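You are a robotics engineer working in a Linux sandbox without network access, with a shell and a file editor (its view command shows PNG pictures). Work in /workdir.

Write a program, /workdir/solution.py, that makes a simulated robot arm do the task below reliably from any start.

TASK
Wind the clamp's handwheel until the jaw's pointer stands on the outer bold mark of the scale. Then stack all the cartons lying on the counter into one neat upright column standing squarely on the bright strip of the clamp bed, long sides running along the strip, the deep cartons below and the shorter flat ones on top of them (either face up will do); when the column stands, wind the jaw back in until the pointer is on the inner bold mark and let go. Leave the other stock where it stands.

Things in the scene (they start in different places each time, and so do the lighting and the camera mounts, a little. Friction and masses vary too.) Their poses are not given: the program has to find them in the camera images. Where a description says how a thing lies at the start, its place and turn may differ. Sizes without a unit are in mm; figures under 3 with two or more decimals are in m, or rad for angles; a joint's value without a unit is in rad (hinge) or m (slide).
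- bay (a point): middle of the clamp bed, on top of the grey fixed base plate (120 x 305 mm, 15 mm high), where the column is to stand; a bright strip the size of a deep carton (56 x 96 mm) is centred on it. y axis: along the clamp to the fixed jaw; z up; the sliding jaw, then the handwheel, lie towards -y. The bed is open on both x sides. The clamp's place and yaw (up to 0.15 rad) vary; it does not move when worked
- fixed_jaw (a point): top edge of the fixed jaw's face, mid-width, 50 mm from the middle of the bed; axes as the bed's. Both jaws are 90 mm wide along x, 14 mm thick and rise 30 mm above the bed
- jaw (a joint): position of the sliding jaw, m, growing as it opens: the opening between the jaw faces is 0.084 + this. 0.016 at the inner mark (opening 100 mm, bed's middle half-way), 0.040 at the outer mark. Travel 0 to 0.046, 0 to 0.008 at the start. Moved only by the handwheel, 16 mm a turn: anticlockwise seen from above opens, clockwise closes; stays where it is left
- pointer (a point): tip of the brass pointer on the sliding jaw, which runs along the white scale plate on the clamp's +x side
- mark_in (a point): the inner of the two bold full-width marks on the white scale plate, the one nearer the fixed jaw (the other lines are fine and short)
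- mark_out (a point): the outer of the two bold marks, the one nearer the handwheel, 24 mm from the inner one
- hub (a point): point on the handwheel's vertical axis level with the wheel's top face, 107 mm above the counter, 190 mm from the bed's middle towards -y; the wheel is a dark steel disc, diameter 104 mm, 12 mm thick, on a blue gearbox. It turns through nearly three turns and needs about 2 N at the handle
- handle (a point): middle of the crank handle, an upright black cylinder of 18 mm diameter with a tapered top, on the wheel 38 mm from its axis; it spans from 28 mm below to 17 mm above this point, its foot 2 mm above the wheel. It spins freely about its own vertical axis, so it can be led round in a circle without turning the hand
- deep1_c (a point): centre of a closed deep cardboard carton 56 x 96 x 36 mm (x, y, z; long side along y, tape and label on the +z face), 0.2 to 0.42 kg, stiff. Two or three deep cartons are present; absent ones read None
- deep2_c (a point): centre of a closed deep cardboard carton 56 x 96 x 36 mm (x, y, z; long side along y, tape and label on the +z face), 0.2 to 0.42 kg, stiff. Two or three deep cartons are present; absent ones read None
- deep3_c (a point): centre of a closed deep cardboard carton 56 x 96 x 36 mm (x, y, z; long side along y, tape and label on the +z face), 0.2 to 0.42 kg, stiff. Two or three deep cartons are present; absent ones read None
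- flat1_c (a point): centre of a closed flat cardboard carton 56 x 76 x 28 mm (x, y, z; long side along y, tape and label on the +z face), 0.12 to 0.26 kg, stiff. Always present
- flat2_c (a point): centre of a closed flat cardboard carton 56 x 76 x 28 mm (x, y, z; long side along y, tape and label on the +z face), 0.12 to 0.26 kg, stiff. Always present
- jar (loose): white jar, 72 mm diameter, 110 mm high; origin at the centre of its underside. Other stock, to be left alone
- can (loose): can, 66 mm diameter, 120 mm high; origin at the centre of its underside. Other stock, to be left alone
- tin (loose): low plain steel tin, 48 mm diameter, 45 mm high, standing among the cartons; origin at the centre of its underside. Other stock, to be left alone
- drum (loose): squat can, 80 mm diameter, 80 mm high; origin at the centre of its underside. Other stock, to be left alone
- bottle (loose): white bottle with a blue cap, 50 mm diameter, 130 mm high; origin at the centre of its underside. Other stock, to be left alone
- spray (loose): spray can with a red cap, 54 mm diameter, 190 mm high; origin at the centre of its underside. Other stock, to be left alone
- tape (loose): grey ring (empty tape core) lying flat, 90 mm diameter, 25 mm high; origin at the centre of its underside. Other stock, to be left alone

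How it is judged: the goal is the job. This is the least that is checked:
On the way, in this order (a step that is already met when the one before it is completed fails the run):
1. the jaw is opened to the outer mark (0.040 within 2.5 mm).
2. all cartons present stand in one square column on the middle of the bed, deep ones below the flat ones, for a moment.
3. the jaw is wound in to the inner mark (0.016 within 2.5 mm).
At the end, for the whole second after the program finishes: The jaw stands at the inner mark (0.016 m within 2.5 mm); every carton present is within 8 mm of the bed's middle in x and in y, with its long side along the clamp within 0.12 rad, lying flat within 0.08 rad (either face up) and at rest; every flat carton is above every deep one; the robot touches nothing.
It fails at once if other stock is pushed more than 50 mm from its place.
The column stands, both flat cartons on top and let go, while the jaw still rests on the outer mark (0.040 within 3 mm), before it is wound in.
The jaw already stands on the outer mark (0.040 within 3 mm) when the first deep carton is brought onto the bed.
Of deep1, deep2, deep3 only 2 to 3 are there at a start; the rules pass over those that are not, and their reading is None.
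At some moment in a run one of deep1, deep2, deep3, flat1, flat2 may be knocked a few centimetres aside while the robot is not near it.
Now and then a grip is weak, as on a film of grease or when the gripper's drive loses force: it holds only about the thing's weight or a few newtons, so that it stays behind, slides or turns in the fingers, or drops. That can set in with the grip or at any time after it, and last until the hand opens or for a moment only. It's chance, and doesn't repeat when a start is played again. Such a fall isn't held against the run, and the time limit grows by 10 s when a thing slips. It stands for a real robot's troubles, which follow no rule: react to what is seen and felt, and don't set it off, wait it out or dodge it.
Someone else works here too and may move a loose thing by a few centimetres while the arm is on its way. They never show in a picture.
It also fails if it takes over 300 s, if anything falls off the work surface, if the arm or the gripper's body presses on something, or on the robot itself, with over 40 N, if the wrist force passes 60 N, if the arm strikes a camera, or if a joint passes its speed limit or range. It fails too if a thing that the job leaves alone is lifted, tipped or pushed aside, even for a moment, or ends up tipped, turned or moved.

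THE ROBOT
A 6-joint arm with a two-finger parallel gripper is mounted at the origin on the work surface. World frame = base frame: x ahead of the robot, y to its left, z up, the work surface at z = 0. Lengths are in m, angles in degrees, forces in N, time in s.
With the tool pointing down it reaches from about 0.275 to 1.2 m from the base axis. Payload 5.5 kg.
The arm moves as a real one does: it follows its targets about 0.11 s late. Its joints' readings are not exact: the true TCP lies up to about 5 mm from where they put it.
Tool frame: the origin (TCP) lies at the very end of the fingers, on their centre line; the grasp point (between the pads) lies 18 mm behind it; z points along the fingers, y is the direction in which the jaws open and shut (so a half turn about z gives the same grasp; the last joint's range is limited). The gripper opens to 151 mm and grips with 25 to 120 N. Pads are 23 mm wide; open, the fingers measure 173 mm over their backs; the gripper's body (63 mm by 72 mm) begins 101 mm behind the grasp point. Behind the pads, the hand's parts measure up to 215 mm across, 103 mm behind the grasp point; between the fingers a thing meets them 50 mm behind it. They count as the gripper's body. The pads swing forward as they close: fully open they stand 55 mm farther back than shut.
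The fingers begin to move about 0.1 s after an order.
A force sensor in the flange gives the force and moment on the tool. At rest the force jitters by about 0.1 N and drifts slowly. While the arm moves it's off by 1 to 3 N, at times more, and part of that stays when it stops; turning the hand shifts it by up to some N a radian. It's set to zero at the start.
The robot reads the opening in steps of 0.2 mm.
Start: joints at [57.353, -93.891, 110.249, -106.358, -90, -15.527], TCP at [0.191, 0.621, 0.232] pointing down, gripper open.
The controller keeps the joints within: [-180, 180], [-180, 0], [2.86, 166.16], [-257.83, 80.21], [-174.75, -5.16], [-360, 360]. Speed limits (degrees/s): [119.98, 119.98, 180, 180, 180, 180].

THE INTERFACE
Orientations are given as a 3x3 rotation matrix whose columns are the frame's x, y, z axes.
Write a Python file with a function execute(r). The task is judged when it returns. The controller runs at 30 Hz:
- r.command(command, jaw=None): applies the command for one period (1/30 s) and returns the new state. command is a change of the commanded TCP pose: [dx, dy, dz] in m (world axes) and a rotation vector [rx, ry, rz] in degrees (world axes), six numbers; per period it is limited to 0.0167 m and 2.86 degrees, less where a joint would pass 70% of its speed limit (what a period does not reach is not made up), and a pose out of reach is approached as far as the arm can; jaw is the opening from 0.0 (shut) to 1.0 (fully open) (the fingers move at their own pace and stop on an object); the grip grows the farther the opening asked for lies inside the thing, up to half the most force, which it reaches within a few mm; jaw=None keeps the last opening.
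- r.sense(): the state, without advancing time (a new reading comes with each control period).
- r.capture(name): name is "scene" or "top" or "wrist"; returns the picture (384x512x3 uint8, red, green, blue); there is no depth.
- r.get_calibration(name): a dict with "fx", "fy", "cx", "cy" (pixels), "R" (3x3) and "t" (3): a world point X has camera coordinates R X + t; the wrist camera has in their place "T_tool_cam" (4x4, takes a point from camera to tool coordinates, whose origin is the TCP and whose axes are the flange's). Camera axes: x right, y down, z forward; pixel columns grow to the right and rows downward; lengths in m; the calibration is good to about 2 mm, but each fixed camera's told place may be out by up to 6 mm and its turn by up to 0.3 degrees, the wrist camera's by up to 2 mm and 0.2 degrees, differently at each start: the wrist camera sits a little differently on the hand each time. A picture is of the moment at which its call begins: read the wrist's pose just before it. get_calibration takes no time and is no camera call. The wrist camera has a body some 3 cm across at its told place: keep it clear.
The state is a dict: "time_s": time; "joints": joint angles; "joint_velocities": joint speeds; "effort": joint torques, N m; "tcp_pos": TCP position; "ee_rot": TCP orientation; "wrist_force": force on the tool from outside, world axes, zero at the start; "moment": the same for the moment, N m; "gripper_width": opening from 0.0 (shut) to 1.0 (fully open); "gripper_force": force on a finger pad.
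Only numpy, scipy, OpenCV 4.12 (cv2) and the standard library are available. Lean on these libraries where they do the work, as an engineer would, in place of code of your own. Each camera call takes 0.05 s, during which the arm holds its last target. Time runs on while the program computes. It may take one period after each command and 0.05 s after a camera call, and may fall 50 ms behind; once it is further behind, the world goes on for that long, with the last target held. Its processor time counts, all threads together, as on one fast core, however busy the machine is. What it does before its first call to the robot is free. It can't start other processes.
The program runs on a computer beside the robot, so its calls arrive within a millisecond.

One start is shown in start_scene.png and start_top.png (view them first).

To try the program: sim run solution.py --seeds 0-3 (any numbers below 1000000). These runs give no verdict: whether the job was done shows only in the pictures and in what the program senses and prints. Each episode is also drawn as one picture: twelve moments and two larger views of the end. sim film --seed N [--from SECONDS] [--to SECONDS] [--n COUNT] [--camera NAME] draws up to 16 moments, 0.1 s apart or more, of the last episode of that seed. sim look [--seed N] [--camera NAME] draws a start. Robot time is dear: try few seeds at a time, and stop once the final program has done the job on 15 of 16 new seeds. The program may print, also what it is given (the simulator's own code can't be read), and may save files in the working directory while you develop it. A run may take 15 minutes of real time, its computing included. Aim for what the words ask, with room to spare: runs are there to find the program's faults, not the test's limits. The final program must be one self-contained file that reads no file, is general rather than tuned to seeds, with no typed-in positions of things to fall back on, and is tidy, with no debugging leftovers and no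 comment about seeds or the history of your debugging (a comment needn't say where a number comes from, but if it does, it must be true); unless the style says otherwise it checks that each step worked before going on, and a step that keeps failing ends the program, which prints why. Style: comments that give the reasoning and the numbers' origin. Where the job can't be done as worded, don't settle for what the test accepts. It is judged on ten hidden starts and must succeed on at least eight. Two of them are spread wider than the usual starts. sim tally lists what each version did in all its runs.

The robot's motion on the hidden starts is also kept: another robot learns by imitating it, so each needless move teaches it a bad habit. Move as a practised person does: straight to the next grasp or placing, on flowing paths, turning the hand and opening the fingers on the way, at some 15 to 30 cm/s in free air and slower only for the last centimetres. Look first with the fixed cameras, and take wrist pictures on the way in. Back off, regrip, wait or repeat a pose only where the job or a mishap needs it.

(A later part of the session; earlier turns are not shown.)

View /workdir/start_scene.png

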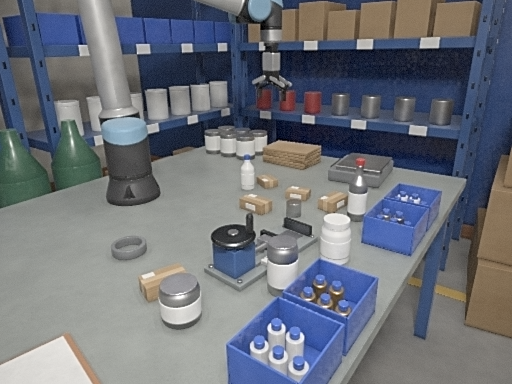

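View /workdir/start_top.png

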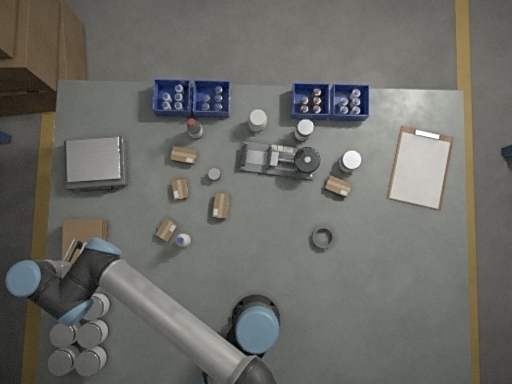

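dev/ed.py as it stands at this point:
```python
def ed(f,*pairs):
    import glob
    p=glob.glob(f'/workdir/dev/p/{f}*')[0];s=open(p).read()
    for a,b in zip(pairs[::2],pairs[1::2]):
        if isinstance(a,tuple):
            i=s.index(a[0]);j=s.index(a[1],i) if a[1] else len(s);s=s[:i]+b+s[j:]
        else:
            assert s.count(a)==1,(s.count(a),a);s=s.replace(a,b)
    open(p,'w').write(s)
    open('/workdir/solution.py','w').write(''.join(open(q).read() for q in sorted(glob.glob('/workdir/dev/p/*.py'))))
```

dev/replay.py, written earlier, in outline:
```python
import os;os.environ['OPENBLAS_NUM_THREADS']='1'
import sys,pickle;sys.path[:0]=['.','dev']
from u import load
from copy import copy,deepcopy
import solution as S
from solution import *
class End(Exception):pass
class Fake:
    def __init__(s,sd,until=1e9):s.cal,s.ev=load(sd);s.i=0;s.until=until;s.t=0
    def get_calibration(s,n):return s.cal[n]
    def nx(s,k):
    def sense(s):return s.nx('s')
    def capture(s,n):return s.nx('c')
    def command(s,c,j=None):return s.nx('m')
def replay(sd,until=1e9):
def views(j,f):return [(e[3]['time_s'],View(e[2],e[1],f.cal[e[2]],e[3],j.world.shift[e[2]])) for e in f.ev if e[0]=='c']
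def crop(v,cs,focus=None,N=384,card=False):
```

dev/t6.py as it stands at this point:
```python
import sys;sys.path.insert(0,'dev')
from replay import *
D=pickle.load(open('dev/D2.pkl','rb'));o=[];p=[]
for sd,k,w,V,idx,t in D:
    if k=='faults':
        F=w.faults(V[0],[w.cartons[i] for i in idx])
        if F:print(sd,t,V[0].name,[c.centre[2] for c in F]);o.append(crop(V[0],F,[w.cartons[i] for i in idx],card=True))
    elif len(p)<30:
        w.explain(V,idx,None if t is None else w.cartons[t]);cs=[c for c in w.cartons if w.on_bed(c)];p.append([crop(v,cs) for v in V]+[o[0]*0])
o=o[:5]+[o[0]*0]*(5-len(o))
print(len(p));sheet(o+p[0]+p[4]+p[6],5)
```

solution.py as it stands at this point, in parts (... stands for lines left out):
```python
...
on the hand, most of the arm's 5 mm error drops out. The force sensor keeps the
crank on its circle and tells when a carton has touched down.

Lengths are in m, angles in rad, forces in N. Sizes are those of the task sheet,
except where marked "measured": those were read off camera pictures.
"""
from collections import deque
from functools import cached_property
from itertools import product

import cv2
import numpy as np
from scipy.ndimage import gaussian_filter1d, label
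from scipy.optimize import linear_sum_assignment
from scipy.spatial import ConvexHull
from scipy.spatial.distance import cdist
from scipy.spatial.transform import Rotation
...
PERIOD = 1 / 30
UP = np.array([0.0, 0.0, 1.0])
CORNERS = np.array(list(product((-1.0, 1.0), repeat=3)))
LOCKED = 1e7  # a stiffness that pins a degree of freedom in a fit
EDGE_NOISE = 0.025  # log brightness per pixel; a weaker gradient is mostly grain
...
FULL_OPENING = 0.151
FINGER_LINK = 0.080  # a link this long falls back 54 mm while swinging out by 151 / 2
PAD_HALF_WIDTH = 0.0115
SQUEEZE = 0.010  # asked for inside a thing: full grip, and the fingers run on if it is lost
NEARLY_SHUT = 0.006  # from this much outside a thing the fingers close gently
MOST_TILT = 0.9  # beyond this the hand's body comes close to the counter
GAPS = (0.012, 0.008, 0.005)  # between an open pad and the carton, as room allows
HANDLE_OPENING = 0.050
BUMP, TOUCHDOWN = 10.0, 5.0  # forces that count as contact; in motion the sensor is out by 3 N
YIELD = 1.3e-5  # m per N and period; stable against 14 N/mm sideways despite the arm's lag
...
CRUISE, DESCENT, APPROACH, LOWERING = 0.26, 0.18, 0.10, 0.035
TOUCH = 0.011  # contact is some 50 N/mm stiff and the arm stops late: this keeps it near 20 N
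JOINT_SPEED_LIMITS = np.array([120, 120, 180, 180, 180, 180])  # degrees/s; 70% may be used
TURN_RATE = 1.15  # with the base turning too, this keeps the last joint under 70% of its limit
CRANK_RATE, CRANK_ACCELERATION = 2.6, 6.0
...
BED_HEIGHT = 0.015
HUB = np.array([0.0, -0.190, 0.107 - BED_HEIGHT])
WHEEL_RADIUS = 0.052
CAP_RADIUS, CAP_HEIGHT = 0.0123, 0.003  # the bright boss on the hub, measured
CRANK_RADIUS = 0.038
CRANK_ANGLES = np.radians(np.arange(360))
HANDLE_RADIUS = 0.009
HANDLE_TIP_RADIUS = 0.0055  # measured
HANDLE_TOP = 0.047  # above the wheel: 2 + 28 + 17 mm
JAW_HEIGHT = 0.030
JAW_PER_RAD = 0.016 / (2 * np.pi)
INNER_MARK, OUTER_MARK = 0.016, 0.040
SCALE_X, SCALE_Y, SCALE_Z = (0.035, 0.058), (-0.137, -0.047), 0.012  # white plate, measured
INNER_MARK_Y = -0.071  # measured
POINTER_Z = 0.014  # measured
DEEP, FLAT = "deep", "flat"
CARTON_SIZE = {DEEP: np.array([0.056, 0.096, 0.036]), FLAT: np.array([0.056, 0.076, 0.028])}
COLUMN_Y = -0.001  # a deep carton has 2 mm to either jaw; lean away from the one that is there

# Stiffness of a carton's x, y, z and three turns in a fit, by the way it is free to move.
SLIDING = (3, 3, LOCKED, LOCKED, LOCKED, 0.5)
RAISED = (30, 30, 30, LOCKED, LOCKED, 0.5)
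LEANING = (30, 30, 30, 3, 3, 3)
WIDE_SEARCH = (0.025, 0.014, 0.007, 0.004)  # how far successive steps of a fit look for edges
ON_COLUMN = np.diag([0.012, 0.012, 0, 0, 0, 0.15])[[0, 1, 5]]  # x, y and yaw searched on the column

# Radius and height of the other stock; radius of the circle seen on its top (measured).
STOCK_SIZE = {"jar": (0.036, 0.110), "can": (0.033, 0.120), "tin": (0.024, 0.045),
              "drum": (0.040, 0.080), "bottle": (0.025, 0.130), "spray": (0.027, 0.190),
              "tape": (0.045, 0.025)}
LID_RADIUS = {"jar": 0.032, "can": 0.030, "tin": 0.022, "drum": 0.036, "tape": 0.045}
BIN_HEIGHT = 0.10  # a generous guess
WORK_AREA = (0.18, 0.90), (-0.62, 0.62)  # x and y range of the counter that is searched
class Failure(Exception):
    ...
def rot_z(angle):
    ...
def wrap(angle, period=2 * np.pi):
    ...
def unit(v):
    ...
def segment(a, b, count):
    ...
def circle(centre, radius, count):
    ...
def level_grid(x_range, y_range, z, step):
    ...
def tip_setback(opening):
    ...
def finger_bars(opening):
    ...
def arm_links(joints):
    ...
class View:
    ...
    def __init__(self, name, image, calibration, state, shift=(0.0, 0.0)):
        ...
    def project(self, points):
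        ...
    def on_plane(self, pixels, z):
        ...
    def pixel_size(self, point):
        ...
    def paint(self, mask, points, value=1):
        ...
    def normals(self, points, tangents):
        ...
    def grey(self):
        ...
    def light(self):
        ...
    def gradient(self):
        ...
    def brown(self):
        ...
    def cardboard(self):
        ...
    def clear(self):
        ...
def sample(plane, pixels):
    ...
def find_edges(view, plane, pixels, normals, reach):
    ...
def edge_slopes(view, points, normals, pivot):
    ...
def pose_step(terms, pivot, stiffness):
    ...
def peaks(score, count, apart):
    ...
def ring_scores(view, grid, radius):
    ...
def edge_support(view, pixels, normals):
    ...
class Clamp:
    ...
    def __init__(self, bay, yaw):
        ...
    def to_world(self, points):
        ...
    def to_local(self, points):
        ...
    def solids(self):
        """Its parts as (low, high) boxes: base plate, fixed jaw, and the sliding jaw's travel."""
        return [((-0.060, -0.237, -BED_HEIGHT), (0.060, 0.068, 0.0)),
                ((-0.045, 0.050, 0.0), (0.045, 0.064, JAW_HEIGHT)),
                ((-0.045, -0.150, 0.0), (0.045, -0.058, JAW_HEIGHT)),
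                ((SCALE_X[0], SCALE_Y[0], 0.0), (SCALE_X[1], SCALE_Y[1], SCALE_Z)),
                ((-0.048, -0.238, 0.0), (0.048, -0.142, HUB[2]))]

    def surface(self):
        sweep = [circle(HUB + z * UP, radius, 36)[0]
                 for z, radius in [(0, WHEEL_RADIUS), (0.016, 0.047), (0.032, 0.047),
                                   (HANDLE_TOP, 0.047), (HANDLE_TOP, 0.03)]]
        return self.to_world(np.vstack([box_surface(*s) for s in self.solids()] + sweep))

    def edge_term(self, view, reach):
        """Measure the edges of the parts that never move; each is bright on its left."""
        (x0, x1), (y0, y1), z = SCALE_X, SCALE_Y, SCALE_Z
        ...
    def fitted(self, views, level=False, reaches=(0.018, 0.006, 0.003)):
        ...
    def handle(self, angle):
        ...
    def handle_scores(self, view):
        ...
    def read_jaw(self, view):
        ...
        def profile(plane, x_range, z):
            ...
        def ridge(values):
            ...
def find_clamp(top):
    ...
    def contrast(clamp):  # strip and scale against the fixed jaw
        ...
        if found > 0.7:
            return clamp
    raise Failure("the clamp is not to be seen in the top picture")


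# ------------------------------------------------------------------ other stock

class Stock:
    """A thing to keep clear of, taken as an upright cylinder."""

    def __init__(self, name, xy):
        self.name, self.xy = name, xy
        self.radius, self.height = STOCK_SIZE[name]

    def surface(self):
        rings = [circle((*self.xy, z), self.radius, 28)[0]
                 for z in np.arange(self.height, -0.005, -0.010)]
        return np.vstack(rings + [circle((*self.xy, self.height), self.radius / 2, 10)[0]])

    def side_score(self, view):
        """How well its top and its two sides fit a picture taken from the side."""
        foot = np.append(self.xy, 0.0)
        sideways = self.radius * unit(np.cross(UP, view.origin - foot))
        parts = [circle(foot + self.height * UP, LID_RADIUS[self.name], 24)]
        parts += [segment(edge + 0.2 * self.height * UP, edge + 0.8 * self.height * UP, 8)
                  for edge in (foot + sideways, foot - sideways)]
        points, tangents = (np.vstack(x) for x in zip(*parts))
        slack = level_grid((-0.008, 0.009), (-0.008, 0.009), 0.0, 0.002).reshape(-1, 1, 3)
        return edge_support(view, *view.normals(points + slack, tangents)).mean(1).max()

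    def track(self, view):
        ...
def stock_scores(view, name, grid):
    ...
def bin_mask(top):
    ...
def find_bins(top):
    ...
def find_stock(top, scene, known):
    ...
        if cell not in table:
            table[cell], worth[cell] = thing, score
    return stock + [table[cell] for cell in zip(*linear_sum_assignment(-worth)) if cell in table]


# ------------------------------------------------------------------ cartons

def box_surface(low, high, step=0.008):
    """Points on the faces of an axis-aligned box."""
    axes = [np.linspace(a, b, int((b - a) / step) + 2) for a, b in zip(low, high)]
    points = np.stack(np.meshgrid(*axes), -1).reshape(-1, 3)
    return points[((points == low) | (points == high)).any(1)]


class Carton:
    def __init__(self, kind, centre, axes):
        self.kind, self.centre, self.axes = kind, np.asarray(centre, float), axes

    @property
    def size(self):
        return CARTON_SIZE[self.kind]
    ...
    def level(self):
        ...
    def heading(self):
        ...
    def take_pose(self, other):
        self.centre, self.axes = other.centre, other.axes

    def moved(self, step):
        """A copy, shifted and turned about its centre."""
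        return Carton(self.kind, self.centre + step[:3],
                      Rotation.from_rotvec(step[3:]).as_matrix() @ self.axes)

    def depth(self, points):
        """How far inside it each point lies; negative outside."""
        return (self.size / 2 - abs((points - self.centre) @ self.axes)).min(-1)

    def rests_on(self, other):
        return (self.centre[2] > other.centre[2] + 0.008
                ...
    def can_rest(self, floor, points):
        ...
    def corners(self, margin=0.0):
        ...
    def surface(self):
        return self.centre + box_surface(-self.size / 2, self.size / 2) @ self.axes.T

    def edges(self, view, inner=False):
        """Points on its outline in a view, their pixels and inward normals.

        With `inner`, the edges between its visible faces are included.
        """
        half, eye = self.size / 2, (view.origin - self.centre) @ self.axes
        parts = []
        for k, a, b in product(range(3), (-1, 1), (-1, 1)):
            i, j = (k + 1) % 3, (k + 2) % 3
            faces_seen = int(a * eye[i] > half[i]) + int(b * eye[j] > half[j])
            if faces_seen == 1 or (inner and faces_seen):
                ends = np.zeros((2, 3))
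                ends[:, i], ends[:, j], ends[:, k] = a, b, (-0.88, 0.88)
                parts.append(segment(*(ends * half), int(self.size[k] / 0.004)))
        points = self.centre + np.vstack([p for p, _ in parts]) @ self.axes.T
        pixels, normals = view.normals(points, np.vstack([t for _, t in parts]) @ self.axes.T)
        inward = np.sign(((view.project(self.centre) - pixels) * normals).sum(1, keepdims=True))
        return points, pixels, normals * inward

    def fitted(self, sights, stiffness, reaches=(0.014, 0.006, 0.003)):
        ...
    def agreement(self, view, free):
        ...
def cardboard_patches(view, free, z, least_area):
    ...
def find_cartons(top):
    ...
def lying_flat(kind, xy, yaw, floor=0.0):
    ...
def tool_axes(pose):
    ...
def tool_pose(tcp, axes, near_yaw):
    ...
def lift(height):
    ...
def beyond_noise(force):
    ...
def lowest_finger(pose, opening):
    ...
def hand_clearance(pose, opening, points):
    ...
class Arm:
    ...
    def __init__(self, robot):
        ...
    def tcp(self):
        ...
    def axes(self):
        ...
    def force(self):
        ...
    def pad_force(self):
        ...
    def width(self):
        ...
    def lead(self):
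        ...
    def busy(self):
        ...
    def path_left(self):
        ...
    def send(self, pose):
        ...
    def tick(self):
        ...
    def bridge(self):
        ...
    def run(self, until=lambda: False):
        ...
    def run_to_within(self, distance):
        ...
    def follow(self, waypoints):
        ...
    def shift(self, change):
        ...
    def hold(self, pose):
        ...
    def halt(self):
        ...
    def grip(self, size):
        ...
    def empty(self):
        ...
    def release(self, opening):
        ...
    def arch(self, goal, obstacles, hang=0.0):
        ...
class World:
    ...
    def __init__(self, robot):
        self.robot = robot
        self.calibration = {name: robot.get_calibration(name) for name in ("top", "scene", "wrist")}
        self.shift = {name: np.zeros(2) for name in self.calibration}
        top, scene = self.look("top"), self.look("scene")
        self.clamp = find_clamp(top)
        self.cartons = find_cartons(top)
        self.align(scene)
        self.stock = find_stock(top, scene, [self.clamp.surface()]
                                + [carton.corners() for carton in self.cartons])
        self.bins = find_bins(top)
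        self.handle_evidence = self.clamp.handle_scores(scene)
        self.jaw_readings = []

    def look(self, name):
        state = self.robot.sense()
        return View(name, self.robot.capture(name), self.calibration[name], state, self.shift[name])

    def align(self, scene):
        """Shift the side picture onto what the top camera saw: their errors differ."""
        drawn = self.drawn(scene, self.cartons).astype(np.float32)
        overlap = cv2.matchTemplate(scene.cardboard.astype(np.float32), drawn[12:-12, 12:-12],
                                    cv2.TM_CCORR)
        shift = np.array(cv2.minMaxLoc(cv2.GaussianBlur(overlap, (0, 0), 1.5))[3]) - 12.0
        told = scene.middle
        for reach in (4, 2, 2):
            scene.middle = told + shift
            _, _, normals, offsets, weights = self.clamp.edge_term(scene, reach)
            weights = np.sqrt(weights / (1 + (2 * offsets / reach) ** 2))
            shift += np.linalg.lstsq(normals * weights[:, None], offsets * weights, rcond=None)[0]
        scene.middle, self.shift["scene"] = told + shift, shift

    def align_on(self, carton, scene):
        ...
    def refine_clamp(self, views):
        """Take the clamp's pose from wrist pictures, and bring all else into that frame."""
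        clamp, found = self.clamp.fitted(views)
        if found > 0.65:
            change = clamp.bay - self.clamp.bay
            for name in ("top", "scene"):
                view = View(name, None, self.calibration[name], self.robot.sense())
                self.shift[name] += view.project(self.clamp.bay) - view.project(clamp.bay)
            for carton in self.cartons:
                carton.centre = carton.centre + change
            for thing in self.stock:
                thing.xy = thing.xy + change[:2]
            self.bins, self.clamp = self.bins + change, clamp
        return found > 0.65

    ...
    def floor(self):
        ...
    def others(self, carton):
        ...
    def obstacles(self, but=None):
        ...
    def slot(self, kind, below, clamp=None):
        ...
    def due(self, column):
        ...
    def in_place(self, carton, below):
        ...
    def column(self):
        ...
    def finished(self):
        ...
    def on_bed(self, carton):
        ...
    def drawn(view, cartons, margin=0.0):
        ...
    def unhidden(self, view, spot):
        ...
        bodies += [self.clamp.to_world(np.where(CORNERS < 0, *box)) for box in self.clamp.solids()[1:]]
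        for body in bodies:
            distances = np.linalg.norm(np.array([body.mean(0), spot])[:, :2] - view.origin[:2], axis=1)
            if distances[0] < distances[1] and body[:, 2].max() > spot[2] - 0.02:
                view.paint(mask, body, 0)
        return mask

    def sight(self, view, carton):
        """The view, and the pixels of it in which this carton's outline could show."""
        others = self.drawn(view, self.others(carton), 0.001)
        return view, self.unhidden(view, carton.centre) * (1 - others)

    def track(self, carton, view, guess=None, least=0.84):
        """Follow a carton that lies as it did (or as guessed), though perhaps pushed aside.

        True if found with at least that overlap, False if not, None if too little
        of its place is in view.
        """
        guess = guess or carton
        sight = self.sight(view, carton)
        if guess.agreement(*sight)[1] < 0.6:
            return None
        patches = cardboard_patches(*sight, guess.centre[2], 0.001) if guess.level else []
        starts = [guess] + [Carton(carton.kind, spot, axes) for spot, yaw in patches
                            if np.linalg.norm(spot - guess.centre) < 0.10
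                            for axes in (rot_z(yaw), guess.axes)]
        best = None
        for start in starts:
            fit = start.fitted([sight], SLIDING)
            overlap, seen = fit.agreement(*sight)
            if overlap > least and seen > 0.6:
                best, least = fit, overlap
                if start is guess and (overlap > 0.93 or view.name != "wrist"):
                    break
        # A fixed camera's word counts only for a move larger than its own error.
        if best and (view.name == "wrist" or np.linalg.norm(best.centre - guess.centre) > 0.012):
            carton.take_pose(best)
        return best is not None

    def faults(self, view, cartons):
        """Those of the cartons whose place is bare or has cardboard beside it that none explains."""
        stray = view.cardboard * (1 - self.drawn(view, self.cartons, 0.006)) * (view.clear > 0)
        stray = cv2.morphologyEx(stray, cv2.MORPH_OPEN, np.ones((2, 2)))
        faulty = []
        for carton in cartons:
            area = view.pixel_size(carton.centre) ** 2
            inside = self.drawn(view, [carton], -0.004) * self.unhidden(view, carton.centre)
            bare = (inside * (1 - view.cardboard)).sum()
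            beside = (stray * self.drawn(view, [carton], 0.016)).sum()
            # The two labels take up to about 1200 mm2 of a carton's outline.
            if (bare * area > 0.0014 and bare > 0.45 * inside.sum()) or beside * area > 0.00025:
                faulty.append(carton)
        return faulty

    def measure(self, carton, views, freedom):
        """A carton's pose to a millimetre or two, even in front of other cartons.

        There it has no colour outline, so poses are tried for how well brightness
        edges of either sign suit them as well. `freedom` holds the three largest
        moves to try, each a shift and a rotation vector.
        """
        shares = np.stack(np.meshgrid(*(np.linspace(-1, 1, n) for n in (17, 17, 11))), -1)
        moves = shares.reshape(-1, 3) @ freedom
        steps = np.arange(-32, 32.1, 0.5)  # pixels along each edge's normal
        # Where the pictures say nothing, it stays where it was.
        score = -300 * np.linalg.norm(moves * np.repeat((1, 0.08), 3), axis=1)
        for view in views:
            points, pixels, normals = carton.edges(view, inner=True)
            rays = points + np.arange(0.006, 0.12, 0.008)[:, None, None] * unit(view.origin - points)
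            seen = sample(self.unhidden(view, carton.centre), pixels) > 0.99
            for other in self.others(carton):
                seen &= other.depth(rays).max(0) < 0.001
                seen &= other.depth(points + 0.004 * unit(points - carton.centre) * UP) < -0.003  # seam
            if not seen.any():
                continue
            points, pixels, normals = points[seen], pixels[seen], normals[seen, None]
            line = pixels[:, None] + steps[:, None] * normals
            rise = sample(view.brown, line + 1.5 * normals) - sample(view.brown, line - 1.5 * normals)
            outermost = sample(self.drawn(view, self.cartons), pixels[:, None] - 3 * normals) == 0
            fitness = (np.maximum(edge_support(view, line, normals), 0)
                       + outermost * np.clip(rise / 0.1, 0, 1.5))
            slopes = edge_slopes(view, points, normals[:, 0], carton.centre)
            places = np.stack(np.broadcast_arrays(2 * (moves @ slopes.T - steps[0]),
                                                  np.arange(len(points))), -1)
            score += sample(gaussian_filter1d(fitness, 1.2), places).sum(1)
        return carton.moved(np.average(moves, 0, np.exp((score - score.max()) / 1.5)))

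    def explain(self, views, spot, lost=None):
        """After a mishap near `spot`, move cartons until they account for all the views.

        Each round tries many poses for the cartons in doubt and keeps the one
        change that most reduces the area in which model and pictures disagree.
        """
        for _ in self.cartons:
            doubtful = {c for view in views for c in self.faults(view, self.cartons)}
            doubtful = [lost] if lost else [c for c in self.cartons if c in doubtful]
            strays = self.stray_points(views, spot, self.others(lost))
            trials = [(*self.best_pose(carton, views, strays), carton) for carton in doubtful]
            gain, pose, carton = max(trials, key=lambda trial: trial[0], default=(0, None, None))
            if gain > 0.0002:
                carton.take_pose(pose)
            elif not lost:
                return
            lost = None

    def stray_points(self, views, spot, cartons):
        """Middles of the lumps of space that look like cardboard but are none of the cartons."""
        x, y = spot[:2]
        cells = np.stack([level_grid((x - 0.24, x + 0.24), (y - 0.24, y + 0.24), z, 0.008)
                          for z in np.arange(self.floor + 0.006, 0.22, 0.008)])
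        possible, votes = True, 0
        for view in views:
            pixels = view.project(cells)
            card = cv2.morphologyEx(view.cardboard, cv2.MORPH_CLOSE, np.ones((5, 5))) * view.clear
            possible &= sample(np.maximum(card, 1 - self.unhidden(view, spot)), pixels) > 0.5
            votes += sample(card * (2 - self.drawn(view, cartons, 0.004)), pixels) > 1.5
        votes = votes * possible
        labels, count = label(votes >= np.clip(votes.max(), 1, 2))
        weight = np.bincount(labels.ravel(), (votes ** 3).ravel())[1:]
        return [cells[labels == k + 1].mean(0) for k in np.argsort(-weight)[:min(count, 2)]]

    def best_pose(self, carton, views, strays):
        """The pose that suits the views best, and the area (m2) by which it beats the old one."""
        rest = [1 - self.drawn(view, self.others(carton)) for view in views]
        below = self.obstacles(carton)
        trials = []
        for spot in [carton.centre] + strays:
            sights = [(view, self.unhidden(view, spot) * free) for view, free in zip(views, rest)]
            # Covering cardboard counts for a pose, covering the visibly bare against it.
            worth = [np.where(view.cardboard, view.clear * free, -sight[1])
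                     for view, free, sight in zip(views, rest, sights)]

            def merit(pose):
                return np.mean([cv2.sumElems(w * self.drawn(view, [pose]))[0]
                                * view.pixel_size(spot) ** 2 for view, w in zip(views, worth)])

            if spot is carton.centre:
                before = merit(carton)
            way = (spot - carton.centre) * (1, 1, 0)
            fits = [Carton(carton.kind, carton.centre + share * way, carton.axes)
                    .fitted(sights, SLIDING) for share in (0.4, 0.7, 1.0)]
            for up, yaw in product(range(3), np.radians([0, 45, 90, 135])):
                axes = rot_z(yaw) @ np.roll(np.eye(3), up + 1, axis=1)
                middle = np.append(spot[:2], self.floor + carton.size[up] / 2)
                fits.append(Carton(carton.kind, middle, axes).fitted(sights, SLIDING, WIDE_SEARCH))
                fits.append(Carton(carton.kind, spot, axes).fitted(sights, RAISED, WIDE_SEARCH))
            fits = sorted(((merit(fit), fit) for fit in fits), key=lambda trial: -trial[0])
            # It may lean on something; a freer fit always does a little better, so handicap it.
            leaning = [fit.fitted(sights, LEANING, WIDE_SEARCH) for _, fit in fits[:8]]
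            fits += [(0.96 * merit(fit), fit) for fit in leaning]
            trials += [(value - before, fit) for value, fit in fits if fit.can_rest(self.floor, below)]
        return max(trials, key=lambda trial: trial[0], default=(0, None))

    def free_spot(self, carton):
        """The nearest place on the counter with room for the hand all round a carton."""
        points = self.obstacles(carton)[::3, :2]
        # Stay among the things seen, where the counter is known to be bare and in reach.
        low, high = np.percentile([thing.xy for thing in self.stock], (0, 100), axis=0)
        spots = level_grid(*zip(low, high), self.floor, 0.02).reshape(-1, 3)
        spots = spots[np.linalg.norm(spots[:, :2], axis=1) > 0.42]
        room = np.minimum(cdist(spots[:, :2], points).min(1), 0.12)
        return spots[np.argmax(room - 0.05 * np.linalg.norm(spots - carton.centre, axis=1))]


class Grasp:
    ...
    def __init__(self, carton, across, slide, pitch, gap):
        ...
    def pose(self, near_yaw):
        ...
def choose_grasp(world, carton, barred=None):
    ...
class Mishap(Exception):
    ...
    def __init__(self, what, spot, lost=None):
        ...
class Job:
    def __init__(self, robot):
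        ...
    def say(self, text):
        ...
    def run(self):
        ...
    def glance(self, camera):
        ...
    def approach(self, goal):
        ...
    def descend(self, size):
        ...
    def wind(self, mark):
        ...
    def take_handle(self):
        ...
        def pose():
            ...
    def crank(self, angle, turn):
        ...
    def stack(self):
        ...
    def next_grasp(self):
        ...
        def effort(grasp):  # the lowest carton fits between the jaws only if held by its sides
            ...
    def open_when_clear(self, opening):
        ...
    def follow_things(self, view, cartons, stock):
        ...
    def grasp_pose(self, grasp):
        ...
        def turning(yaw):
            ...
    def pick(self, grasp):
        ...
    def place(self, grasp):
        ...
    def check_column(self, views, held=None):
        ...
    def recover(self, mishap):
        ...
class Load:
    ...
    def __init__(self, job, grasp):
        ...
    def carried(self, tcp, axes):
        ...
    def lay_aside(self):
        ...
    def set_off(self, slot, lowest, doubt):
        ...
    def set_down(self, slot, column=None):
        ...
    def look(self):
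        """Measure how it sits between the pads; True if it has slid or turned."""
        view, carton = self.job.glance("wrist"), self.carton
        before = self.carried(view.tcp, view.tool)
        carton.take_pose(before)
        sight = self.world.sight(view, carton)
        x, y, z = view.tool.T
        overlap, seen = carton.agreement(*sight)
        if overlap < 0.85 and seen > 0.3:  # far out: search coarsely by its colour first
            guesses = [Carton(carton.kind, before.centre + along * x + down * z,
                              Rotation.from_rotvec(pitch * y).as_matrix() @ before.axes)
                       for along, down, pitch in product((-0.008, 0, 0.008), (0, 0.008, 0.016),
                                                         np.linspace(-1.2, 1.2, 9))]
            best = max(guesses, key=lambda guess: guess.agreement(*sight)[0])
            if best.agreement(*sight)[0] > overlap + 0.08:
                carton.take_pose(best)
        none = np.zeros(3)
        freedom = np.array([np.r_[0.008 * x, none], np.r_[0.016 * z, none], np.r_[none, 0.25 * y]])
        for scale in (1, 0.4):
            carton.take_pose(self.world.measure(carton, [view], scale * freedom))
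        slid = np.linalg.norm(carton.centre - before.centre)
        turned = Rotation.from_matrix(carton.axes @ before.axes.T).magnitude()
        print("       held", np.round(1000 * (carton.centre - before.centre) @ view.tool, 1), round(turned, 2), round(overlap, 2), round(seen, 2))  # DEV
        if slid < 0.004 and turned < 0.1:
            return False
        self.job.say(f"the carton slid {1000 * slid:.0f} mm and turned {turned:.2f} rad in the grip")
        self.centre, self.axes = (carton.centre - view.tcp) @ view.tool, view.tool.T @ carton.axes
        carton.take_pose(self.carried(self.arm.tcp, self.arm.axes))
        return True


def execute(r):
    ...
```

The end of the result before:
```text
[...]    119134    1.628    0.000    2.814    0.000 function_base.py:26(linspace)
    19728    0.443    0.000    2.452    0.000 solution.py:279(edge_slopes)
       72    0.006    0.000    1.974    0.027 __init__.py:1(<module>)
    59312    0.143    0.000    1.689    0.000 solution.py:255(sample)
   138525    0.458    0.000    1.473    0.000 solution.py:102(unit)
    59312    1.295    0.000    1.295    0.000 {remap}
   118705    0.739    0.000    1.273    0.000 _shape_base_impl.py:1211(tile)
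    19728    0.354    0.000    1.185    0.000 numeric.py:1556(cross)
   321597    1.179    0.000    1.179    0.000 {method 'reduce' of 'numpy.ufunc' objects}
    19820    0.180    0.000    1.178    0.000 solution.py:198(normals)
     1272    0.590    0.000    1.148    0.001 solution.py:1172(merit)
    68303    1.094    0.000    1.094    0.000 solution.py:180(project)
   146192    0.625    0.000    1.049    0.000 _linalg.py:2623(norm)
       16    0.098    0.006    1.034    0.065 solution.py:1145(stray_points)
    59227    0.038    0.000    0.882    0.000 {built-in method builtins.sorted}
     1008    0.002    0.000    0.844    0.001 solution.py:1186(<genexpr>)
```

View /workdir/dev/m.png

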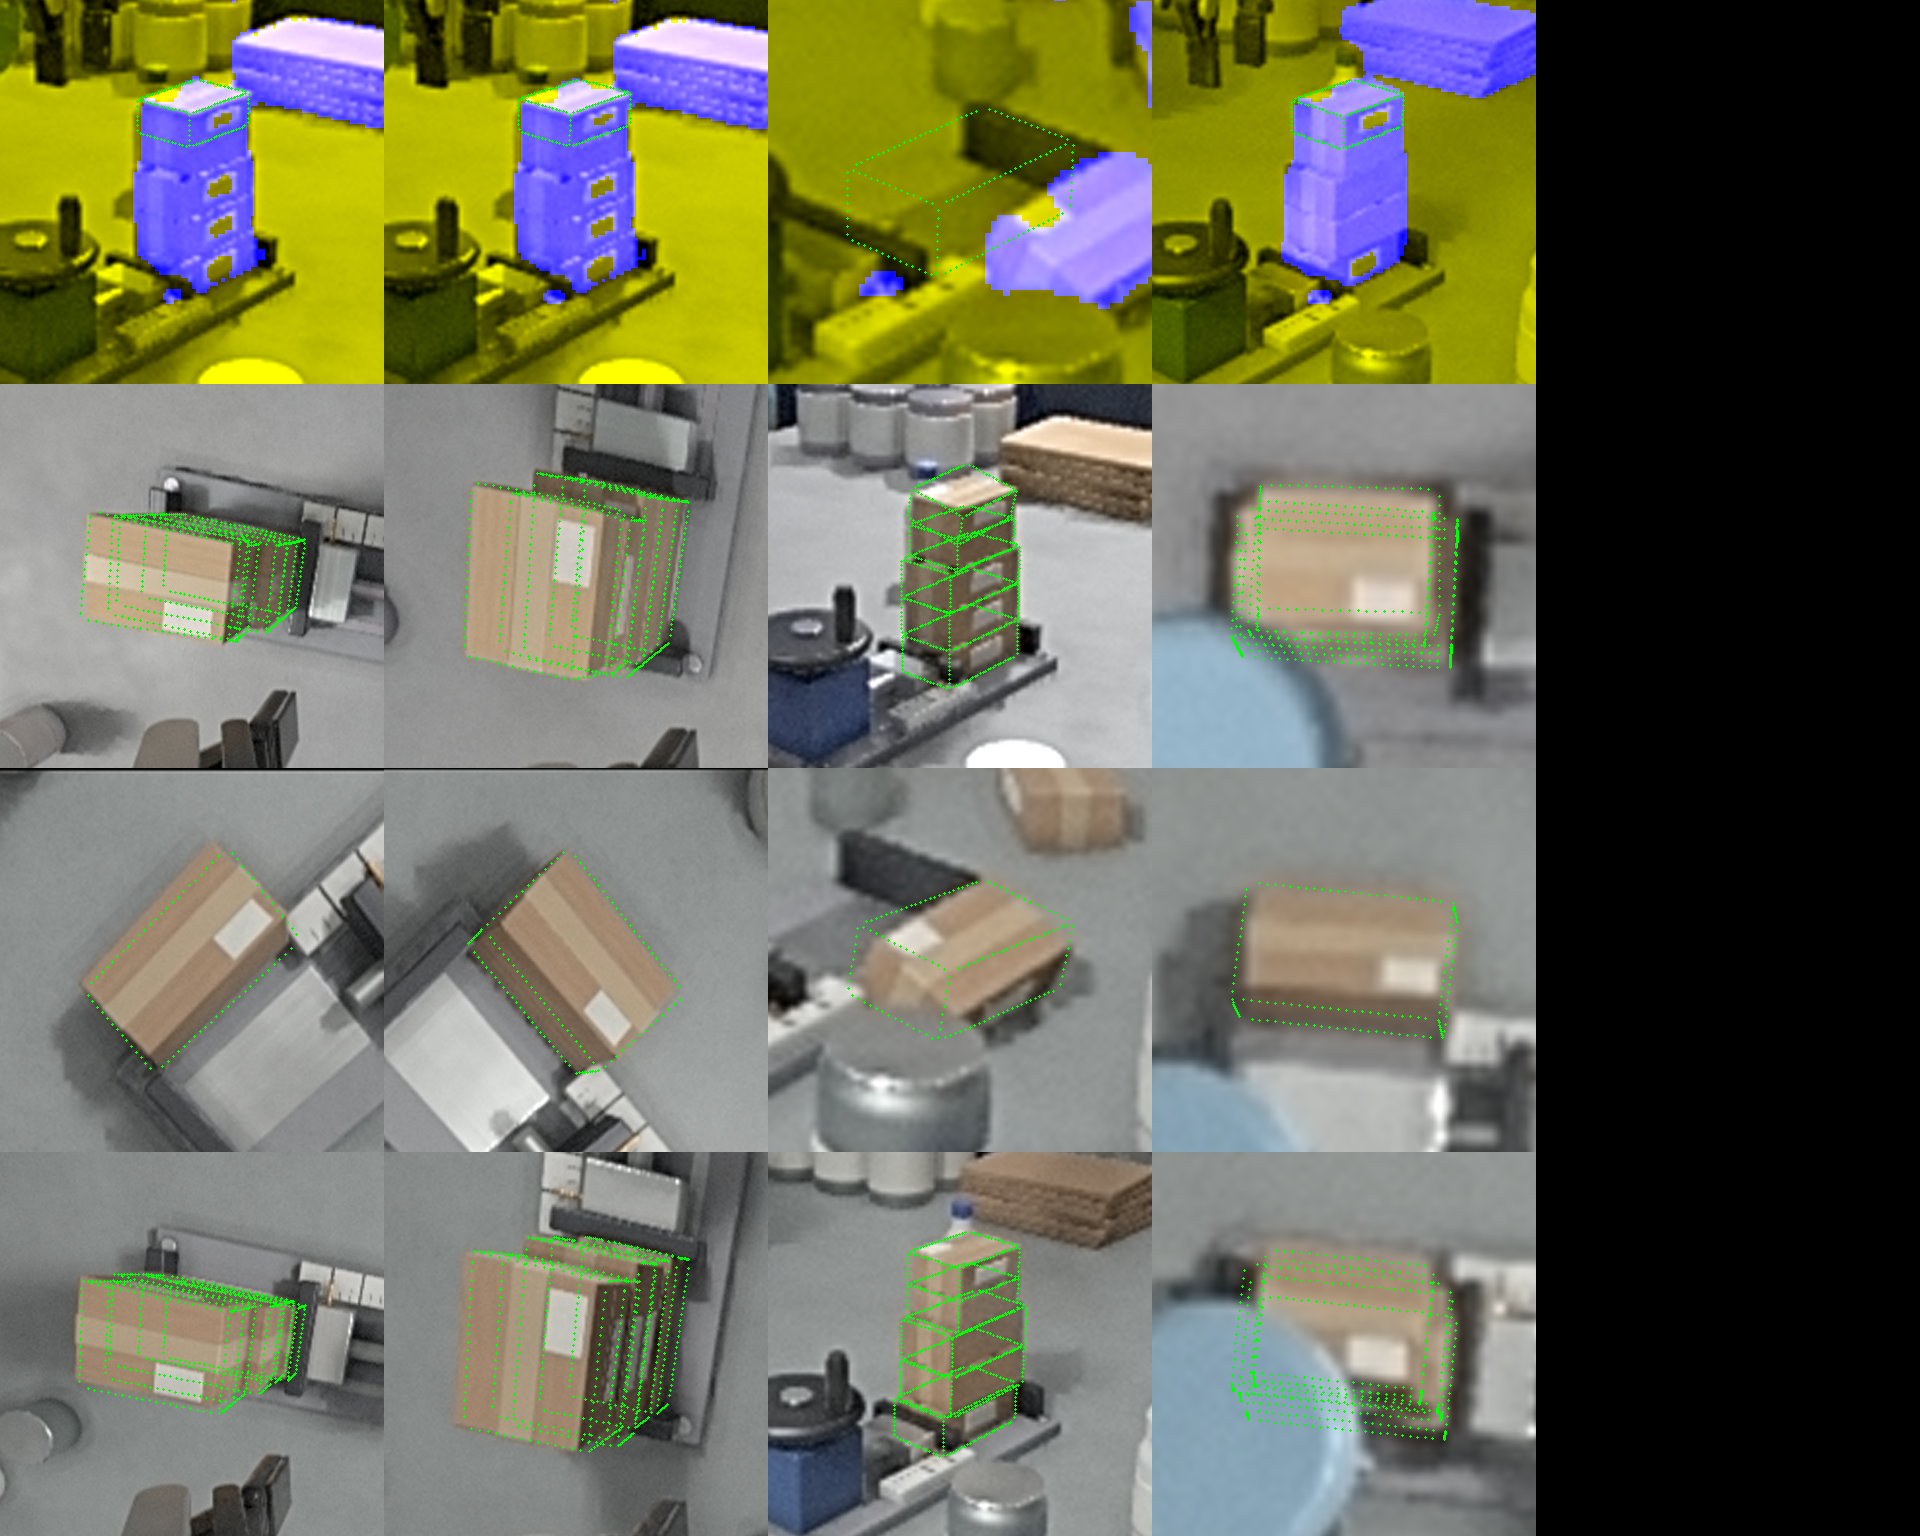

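```bash
cd /workdir/dev; python3 - <<'E'
from ed import ed
ed('10',"import cached_property","import cache, cached_property")
ed('40',("    def surface(self):\n        rings","    def side_score"),'''    def surface(self):
        return cylinder_surface(self.radius, self.height) + np.append(self.xy, 0.0)

''',"class Stock:",'''@cache
def cylinder_surface(radius, height):
    rings = [circle(z * UP, radius, 28)[0] for z in np.arange(height, -0.005, -0.010)]
    return np.vstack(rings + [circle(height * UP, radius / 2, 10)[0]])


class Stock:''',"def box_surface","@cache\ndef box_surface",
"box_surface(-self.size / 2, self.size / 2) @ self.axes.T","box_surface(*map(tuple, (-self.size / 2, self.size / 2))) @ self.axes.T",
"class Carton:",'''@cache
def box_edges(kind):
    """Points 4 mm apart on a carton's edges, their tangents, and the two faces that meet there."""
    size, rows = CARTON_SIZE[kind], []
    for k, a, b in product(range(3), (-1, 1), (-1, 1)):
        along, one, other = np.roll(np.eye(3), -k, axis=0)
        rows += [((share * along + a * one + b * other) * size / 2, along, a * one, b * other)
                 for share in np.linspace(-0.88, 0.88, int(size[k] / 0.004))]
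    return np.swapaxes(rows, 0, 1)


class Carton:''',
("        half, eye = self.size","        inward ="),'''        points, tangents, *faces = box_edges(self.kind) @ self.axes.T
        points = points + self.centre
        one, other = (((view.origin - points) * face).sum(1) > 0 for face in faces)
        keep = one | other if inner else one ^ other
        points = points[keep]
        pixels, normals = view.normals(points, tangents[keep])
''')
ed('60',"        top, scene = self.look(\"top\")","        self.backdrop = {}\n        self.sighted = set()  # the things that the wrist camera has placed\n        top, scene = self.look(\"top\")",
"        self.jaw_readings = []\n",'''        for view in (top, scene):  # whatever else is brown must not be taken for a carton
            brown = view.cardboard * (1 - self.drawn(view, self.cartons, 0.012))
            brown = cv2.morphologyEx(brown, cv2.MORPH_OPEN, np.ones((3, 3)))
            self.backdrop[view.name] = cv2.dilate(brown, np.ones((7, 7)))
''',
("        return View(name, self.robot.capture","    def align("),'''        view = View(name, self.robot.capture(name), self.calibration[name], state, self.shift[name])
        if name in self.backdrop:
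            view.clear[self.backdrop[name] > 0] = 0
        return view

''',"carton.centre = carton.centre + change\n","carton.centre = carton.centre + change * (UP if carton in self.sighted else 1)\n",
"thing.xy + change[:2]","thing.xy + change[:2] * (thing not in self.sighted)",
"        if guess.agreement(*sight)[1] < 0.6:\n","        in_view = guess.agreement(*sight)[1]\n        if in_view < 0.6:\n",
"and seen > 0.6:","and seen > 0.55:",
"            carton.take_pose(best)\n        return best is not None","            carton.take_pose(best)\n            self.sighted.add(carton)\n        return True if best else False if in_view > 0.8 else None",
"if overlap > least and seen","if overlap > least and seen",
("        faulty = []\n","            bare ="),'''        faulty, unhidden = [], self.unhidden(view, cartons[0].centre)
        for carton in cartons:
            area = view.pixel_size(carton.centre) ** 2
            inside = self.drawn(view, [carton], -0.004) * unhidden
''',"Those of the cartons whose place is bare or has cardboard beside it that none explains.","Those of a pile's cartons whose place is bare, or has stray cardboard beside it.",
("    def measure(","    def explain("),'''    def edge_fitness(self, carton, view, unhidden):
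        """A carton's visible edges: points, normals, and how edge-like the picture is across them.

        In front of other cartons it has no colour outline, so brightness edges of
        either sign count too. But of a buried carton only the column's outline is
        used: seams, tape and labels crowd its other edges.
        """
        points, pixels, normals = carton.edges(view, inner=True)
        outermost = sample(self.drawn(view, self.others(carton) + [carton]), pixels - 2.5 * normals) == 0
        seen = sample(unhidden, pixels) > 0.99
        rays = points + np.arange(0.006, 0.12, 0.008)[:, None, None] * unit(view.origin - points)
        for other in self.others(carton):
            if np.linalg.norm(other.centre - carton.centre) < 0.15:
                seen &= other.depth(rays).max(0) < 0.001
                seen &= other.depth(points) < -0.003  # a seam belongs to neither
                if other.rests_on(carton):
                    seen &= outermost
        line = pixels[:, None] + ACROSS_EDGE[:, None] * normals[:, None]
        inner, outer = (sample(view.brown, line + k * normals[:, None]) for k in (1.5, -1.5))
        fitness = (np.maximum(edge_support(view, line, normals[:, None]), 0)
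                   + outermost[:, None] * np.clip((inner - outer) / 0.1, 0, 1.5))
        return points[seen], normals[seen], gaussian_filter1d(fitness[seen], 1.2)

    def measure(self, carton, views, freedom):
        """The move (shift and rotation vector) that lays a carton best on the pictures' edges.

        It is good to a millimetre or two. All mixes of the moves in `freedom` are tried.
        """
        counts = (17, 17, 11)[:len(freedom)]
        shares = np.stack(np.meshgrid(*(np.linspace(-1, 1, n) for n in counts)), -1)
        moves = shares.reshape(-1, len(freedom)) @ freedom
        # Where the pictures say nothing, it stays where it was.
        score = -300 * np.linalg.norm(moves * np.repeat((1, 0.08), 3), axis=1)
        for view in views:
            points, normals, fitness = self.edge_fitness(carton, view, self.unhidden(view, carton.centre))
            if len(points):
                offsets = moves @ edge_slopes(view, points, normals, carton.centre).T
                places = np.broadcast_arrays(2 * (offsets - ACROSS_EDGE[0]), np.arange(len(points)))
                score += sample(fitness, np.stack(places, -1, dtype=np.float32)).sum(1)
        return np.average(moves, 0, np.exp((score - score.max()) / 1.5))

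    def sideways(self, carton, view):
        """How far a stacked carton lies to the side of its known place, as a view sees it."""
        across = unit(np.cross(UP, view.origin - carton.centre))
        return self.measure(carton, [view], np.r_[0.012 * across, 0, 0, 0][None])[:3] @ across

''',
("            doubtful = {c for","            strays ="),'''            doubtful = [lost] if lost else [
                carton for carton in self.cartons if np.linalg.norm(carton.centre - spot) < 0.3
                and sum(len(self.faults(view, [carton])) for view in views) > 0]
            if not doubtful:
                return
''',
("            trials = [(*self.best_pose","    def stray_points"),'''            # Those that fit worst first; one that has left its place altogether settles the round.
            doubtful.sort(key=lambda carton: self.merit_function(carton, views, carton.centre)(carton))
            best = 0.0002, None, None
            for carton in doubtful:
                trial = *self.best_pose(carton, views, strays, carton is lost), carton
                best = max(best, trial, key=lambda trial: trial[0])
                if best[0] > 0.002:
                    break
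            if best[1]:
                best[2].take_pose(best[1])
            elif not lost:
                return
            lost = None

''',("    def best_pose","    def free_spot"),'''    def merit_function(self, carton, views, spot):
        """Rates poses near a spot: m2 of cardboard that only it covers, less m2 visibly bare."""
        worth = [(1 - self.drawn(view, self.others(carton))) * float(view.pixel_size(spot) ** 2)
                 * np.where(view.cardboard, view.clear, -self.unhidden(view, spot)) for view in views]
        return lambda pose: np.mean([w[self.drawn(view, [pose]) > 0].sum()
                                     for view, w in zip(views, worth)])

    def best_pose(self, carton, views, strays, lost):
        """The pose that suits the views best, and the area by which it beats the old one."""
        below = self.obstacles(carton)
        before = self.merit_function(carton, views, carton.centre)(carton)
        if lost and not carton.can_rest(self.floor, below):
            before = -1.0  # it cannot have stayed in mid-air
        trials = []
        for spot in strays:
            sights = [self.sight(view, carton, spot) for view in views]
            merit = self.merit_function(carton, views, spot)

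            def best_of(poses, count):
                return sorted(poses, key=merit)[-count:]

            # The likely cases: pushed along at its height, or flat on the counter.
            way = (spot - carton.centre) * (1, 1, 0)
            starts = [carton.moved(np.r_[k * way, 0, 0, 0]) for k in (0, 0.3, 0.6, 1)]
            starts += best_of([lying_flat(carton.kind, spot, yaw, self.floor) for yaw in YAWS], 2)
            fits = [start.fitted(sights, SLIDING, WIDE_SEARCH) for start in starts]
            fits = [fit for fit in fits if fit.can_rest(self.floor, below)]
            trials += [(merit(fit), fit) for fit in fits]
            scores = np.array([fit.agreement(*sight) for fit in best_of(fits, 1) for sight in sights])
            if len(scores) and scores[:, 0] @ scores[:, 1] > 0.91 * max(scores[:, 1].sum(), 1):
                break
            # Else on edge, on top of something or leaning. A freer fit always does a little
            # better, so it has to win by a margin.
            starts = [Carton(carton.kind, spot, Rotation.from_euler("yxz", angles).as_matrix())
                      for angles in product(np.radians([0, -30, 30, -60, 60, 90]),
                                            np.radians([0, -25, 25, 90]), YAWS)]
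            fits = [start.fitted(sights, LEANING, WIDE_SEARCH) for start in best_of(starts, 24)]
            fits = [fit.fitted(sights, LEANING).settled(self.floor) for fit in best_of(fits, 8)]
            trials += [(0.98 * merit(fit) - 0.0001, fit) for fit in fits
                       if fit.can_rest(self.floor, below)]
        value, pose = max(trials, key=lambda trial: trial[0], default=(before, None))
        return value - before, pose

''',"def sight(self, view, carton):","def sight(self, view, carton, spot=None):",
"self.unhidden(view, carton.centre) * (1 - others)","self.unhidden(view, carton.centre if spot is None else spot) * (1 - others)")
ed('40',"    def depth(",'''    def settled(self, floor):
        """A copy without the small tilt, or gap to the counter, that a free fit leaves."""
        up = abs(self.axes[2]).argmax()
        tilt = np.cross(self.axes[:, up] * np.sign(self.axes[2, up]), UP)
        if np.linalg.norm(tilt) > 0.1:
            return self
        gap = self.centre[2] - self.size[up] / 2 - floor
        return self.moved(np.r_[0, 0, -gap * (abs(gap) < 0.005), tilt])

    def depth(''')
ed('10',("RAISED","LEANING"),"","ON_COLUMN =","YAWS = np.radians(np.arange(0, 180, 22.5))\nACROSS_EDGE = np.arange(-32, 32.1, 0.5)  # pixels\nON_COLUMN =")
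E
cd ..; cat > dev/t6.py <<'E'
import sys,time;sys.path.insert(0,'dev')
from replay import *
D=pickle.load(open('dev/D1.pkl','rb'))+pickle.load(open('dev/D2.pkl','rb'));p=[];B={}
for sd,k,w,V,idx,t in D:
    if sd not in B:B[sd]=World(Fake(sd)).backdrop
    for v in V:
        if v.name in B[sd]:v.clear[B[sd][v.name]>0]=0
    if k=='faults':
        col=[w.cartons[i] for i in idx];v=V[0]
        if v.name=='scene' or (v.name=='wrist' and np.linalg.norm((v.origin-col[0].centre)[:2])>.12):
            t0=time.process_time();print(sd,'%.0f'%t,v.name,len(w.faults(v,col)),np.round([1e3*w.sideways(c,v) for c in col],1),'%dms'%(1e3*(time.process_time()-t0)))
            if sd=='2' and t>65:p.append(crop(v,[],col))
    else:
        t0=time.process_time();old=[c.centre for c in w.cartons];w.explain(V,idx,None if t is None else w.cartons[t]);cs=[c for c,o in zip(w.cartons,old) if c.centre is not o]
        print('explain',sd,'%.1fs'%(time.process_time()-t0),[(w.clamp.to_local(c.centre),c.axes[2]) for c in cs])
        if cs:p+=[crop(v,cs) for v in V]
sheet(p,5)
E
python3 dev/t6.py
```

View /workdir/dev/m.png

```text
2 26 scene 0 [-1.1] 7ms
2 30 scene 0 [-1.] 5ms
2 35 scene 0 [-0.1 -0.3] 7ms
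2 38 scene 0 [-0.5 -0.4] 8ms
2 43 scene 0 [ 1.  -0.1 -0.6] 13ms
2 45 scene 0 [ 1.1 -0.1 -0.6] 12ms
2 48 scene 0 [ 1.  -0.1 -0.6] 14ms
2 53 scene 0 [-0.9 -0.8 -1.6 -0.5] 16ms
2 55 scene 0 [-1.  -0.7 -1.6 -0.4] 17ms
2 65 wrist 0 [-0.   0.2 -0.   1.5 -4.5] 21ms
2 65 scene 0 [0.3 1.7 1.3 1.9 0.6] 20ms
6 21 scene 0 [-0.] 5ms
6 24 scene 0 [-0.1] 4ms
6 26 scene 0 [-0.] 3ms
6 30 scene 1 [-1.   2.9] 7ms
explain 6 1.8s [(array([-0.0248,  0.1719, -0.001 ]), array([-0.,  0.,  1.])), (array([0.0376, 0.1039, 0.0256]), array([-0.3032, -0.4008,  0.8646]))]
6 46 scene 0 [0.2] 5ms
6 52 scene 0 [-0.8 -0.5] 8ms
6 54 scene 0 [-1. -0.] 7ms
6 59 scene 0 [-1.7  0.5 -0.9] 10ms
6 61 scene 0 [-2.  -1.4 -1.3] 10ms
6 66 scene 0 [-1.8 -1.5 -0.9 -0.8] 14ms
6 70 scene 0 [-1.8 -1.4 -0.8 -1.2] 14ms
6 80 wrist 0 [ 1.4 -0.6 -0.1  0.9  0. ] 18ms
6 80 scene 0 [-2.7 -1.8 -0.9 -0.8 -1. ] 21ms
5 24 scene 0 [0.6] 5ms
5 27 scene 0 [1.2] 5ms
5 33 scene 0 [-0.2 -2.3] 7ms
5 35 scene 0 [ 0.4 -2.1] 7ms
5 39 scene 0 [ 0.1 -1.5 -1.3] 15ms
5 41 scene 0 [-0.3 -1.7 -2.2] 16ms
5 46 scene 0 [ 1.8  0.5  0.  -0.9] 18ms
5 48 scene 0 [ 2.2  0.4  0.  -0.6] 20ms
5 60 wrist 0 [2.  1.4 1.3 2.  3. ] 20ms
5 60 scene 0 [ 3.7  1.5  0.7 -0.2  0.6] 24ms
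explain 5 0.0s []
5 78 scene 0 [5.4 2.2 2.2 0.6] 16ms
explain 5 0.0s []
5 87 scene 0 [0.3 1.6 1.3 0.7] 16ms
5 89 scene 0 [ 0.3  0.9 -0.7  0.1] 15ms
5 99 wrist 0 [-0.5  0.9 -0.6  1.1  1.5] 19ms
5 99 scene 0 [ 0.1  0.1 -1.8 -1.3 -0.7] 18ms
explain 5 0.0s []
5 135 scene 0 [1.8] 5ms
explain 5 0.0s []
12 21 scene 1 [1.] 6ms
explain 12 0.7s [(array([0.0776, 0.0039, 0.0123]), array([-0.477 , -0.0319,  0.8783]))]
explain 12 0.0s []
12 35 scene 0 [-0.1] 4ms
12 37 scene 0 [0.1] 4ms
12 42 scene 0 [-0.5 -0.6] 7ms
12 45 scene 0 [-0.5 -0.6] 7ms
12 49 scene 0 [ 1.3  1.3 -0.1] 11ms
12 52 scene 0 [ 0.9  1.4 -0.1] 10ms
12 56 scene 0 [-0.7 -1.  -3.   0.2] 14ms
12 59 scene 0 [-0.8 -0.7 -2.9  0.3] 13ms
12 69 wrist 0 [-0.   1.3  1.6  4.5  4. ] 19ms
12 69 scene 0 [-0.3  0.6 -1.3  1.2  1.3] 19ms
explain 12 0.0s []
12 117 scene 0 [-0.7] 5ms
12 120 scene 0 [-0.4] 4ms
12 125 scene 0 [-0.1 -0.5] 8ms
12 127 scene 0 [-0.3 -0.5] 11ms
12 131 scene 0 [-0.5 -1.  -0.4] 12ms
12 133 scene 0 [-0.5 -0.8 -0.4] 12ms
```

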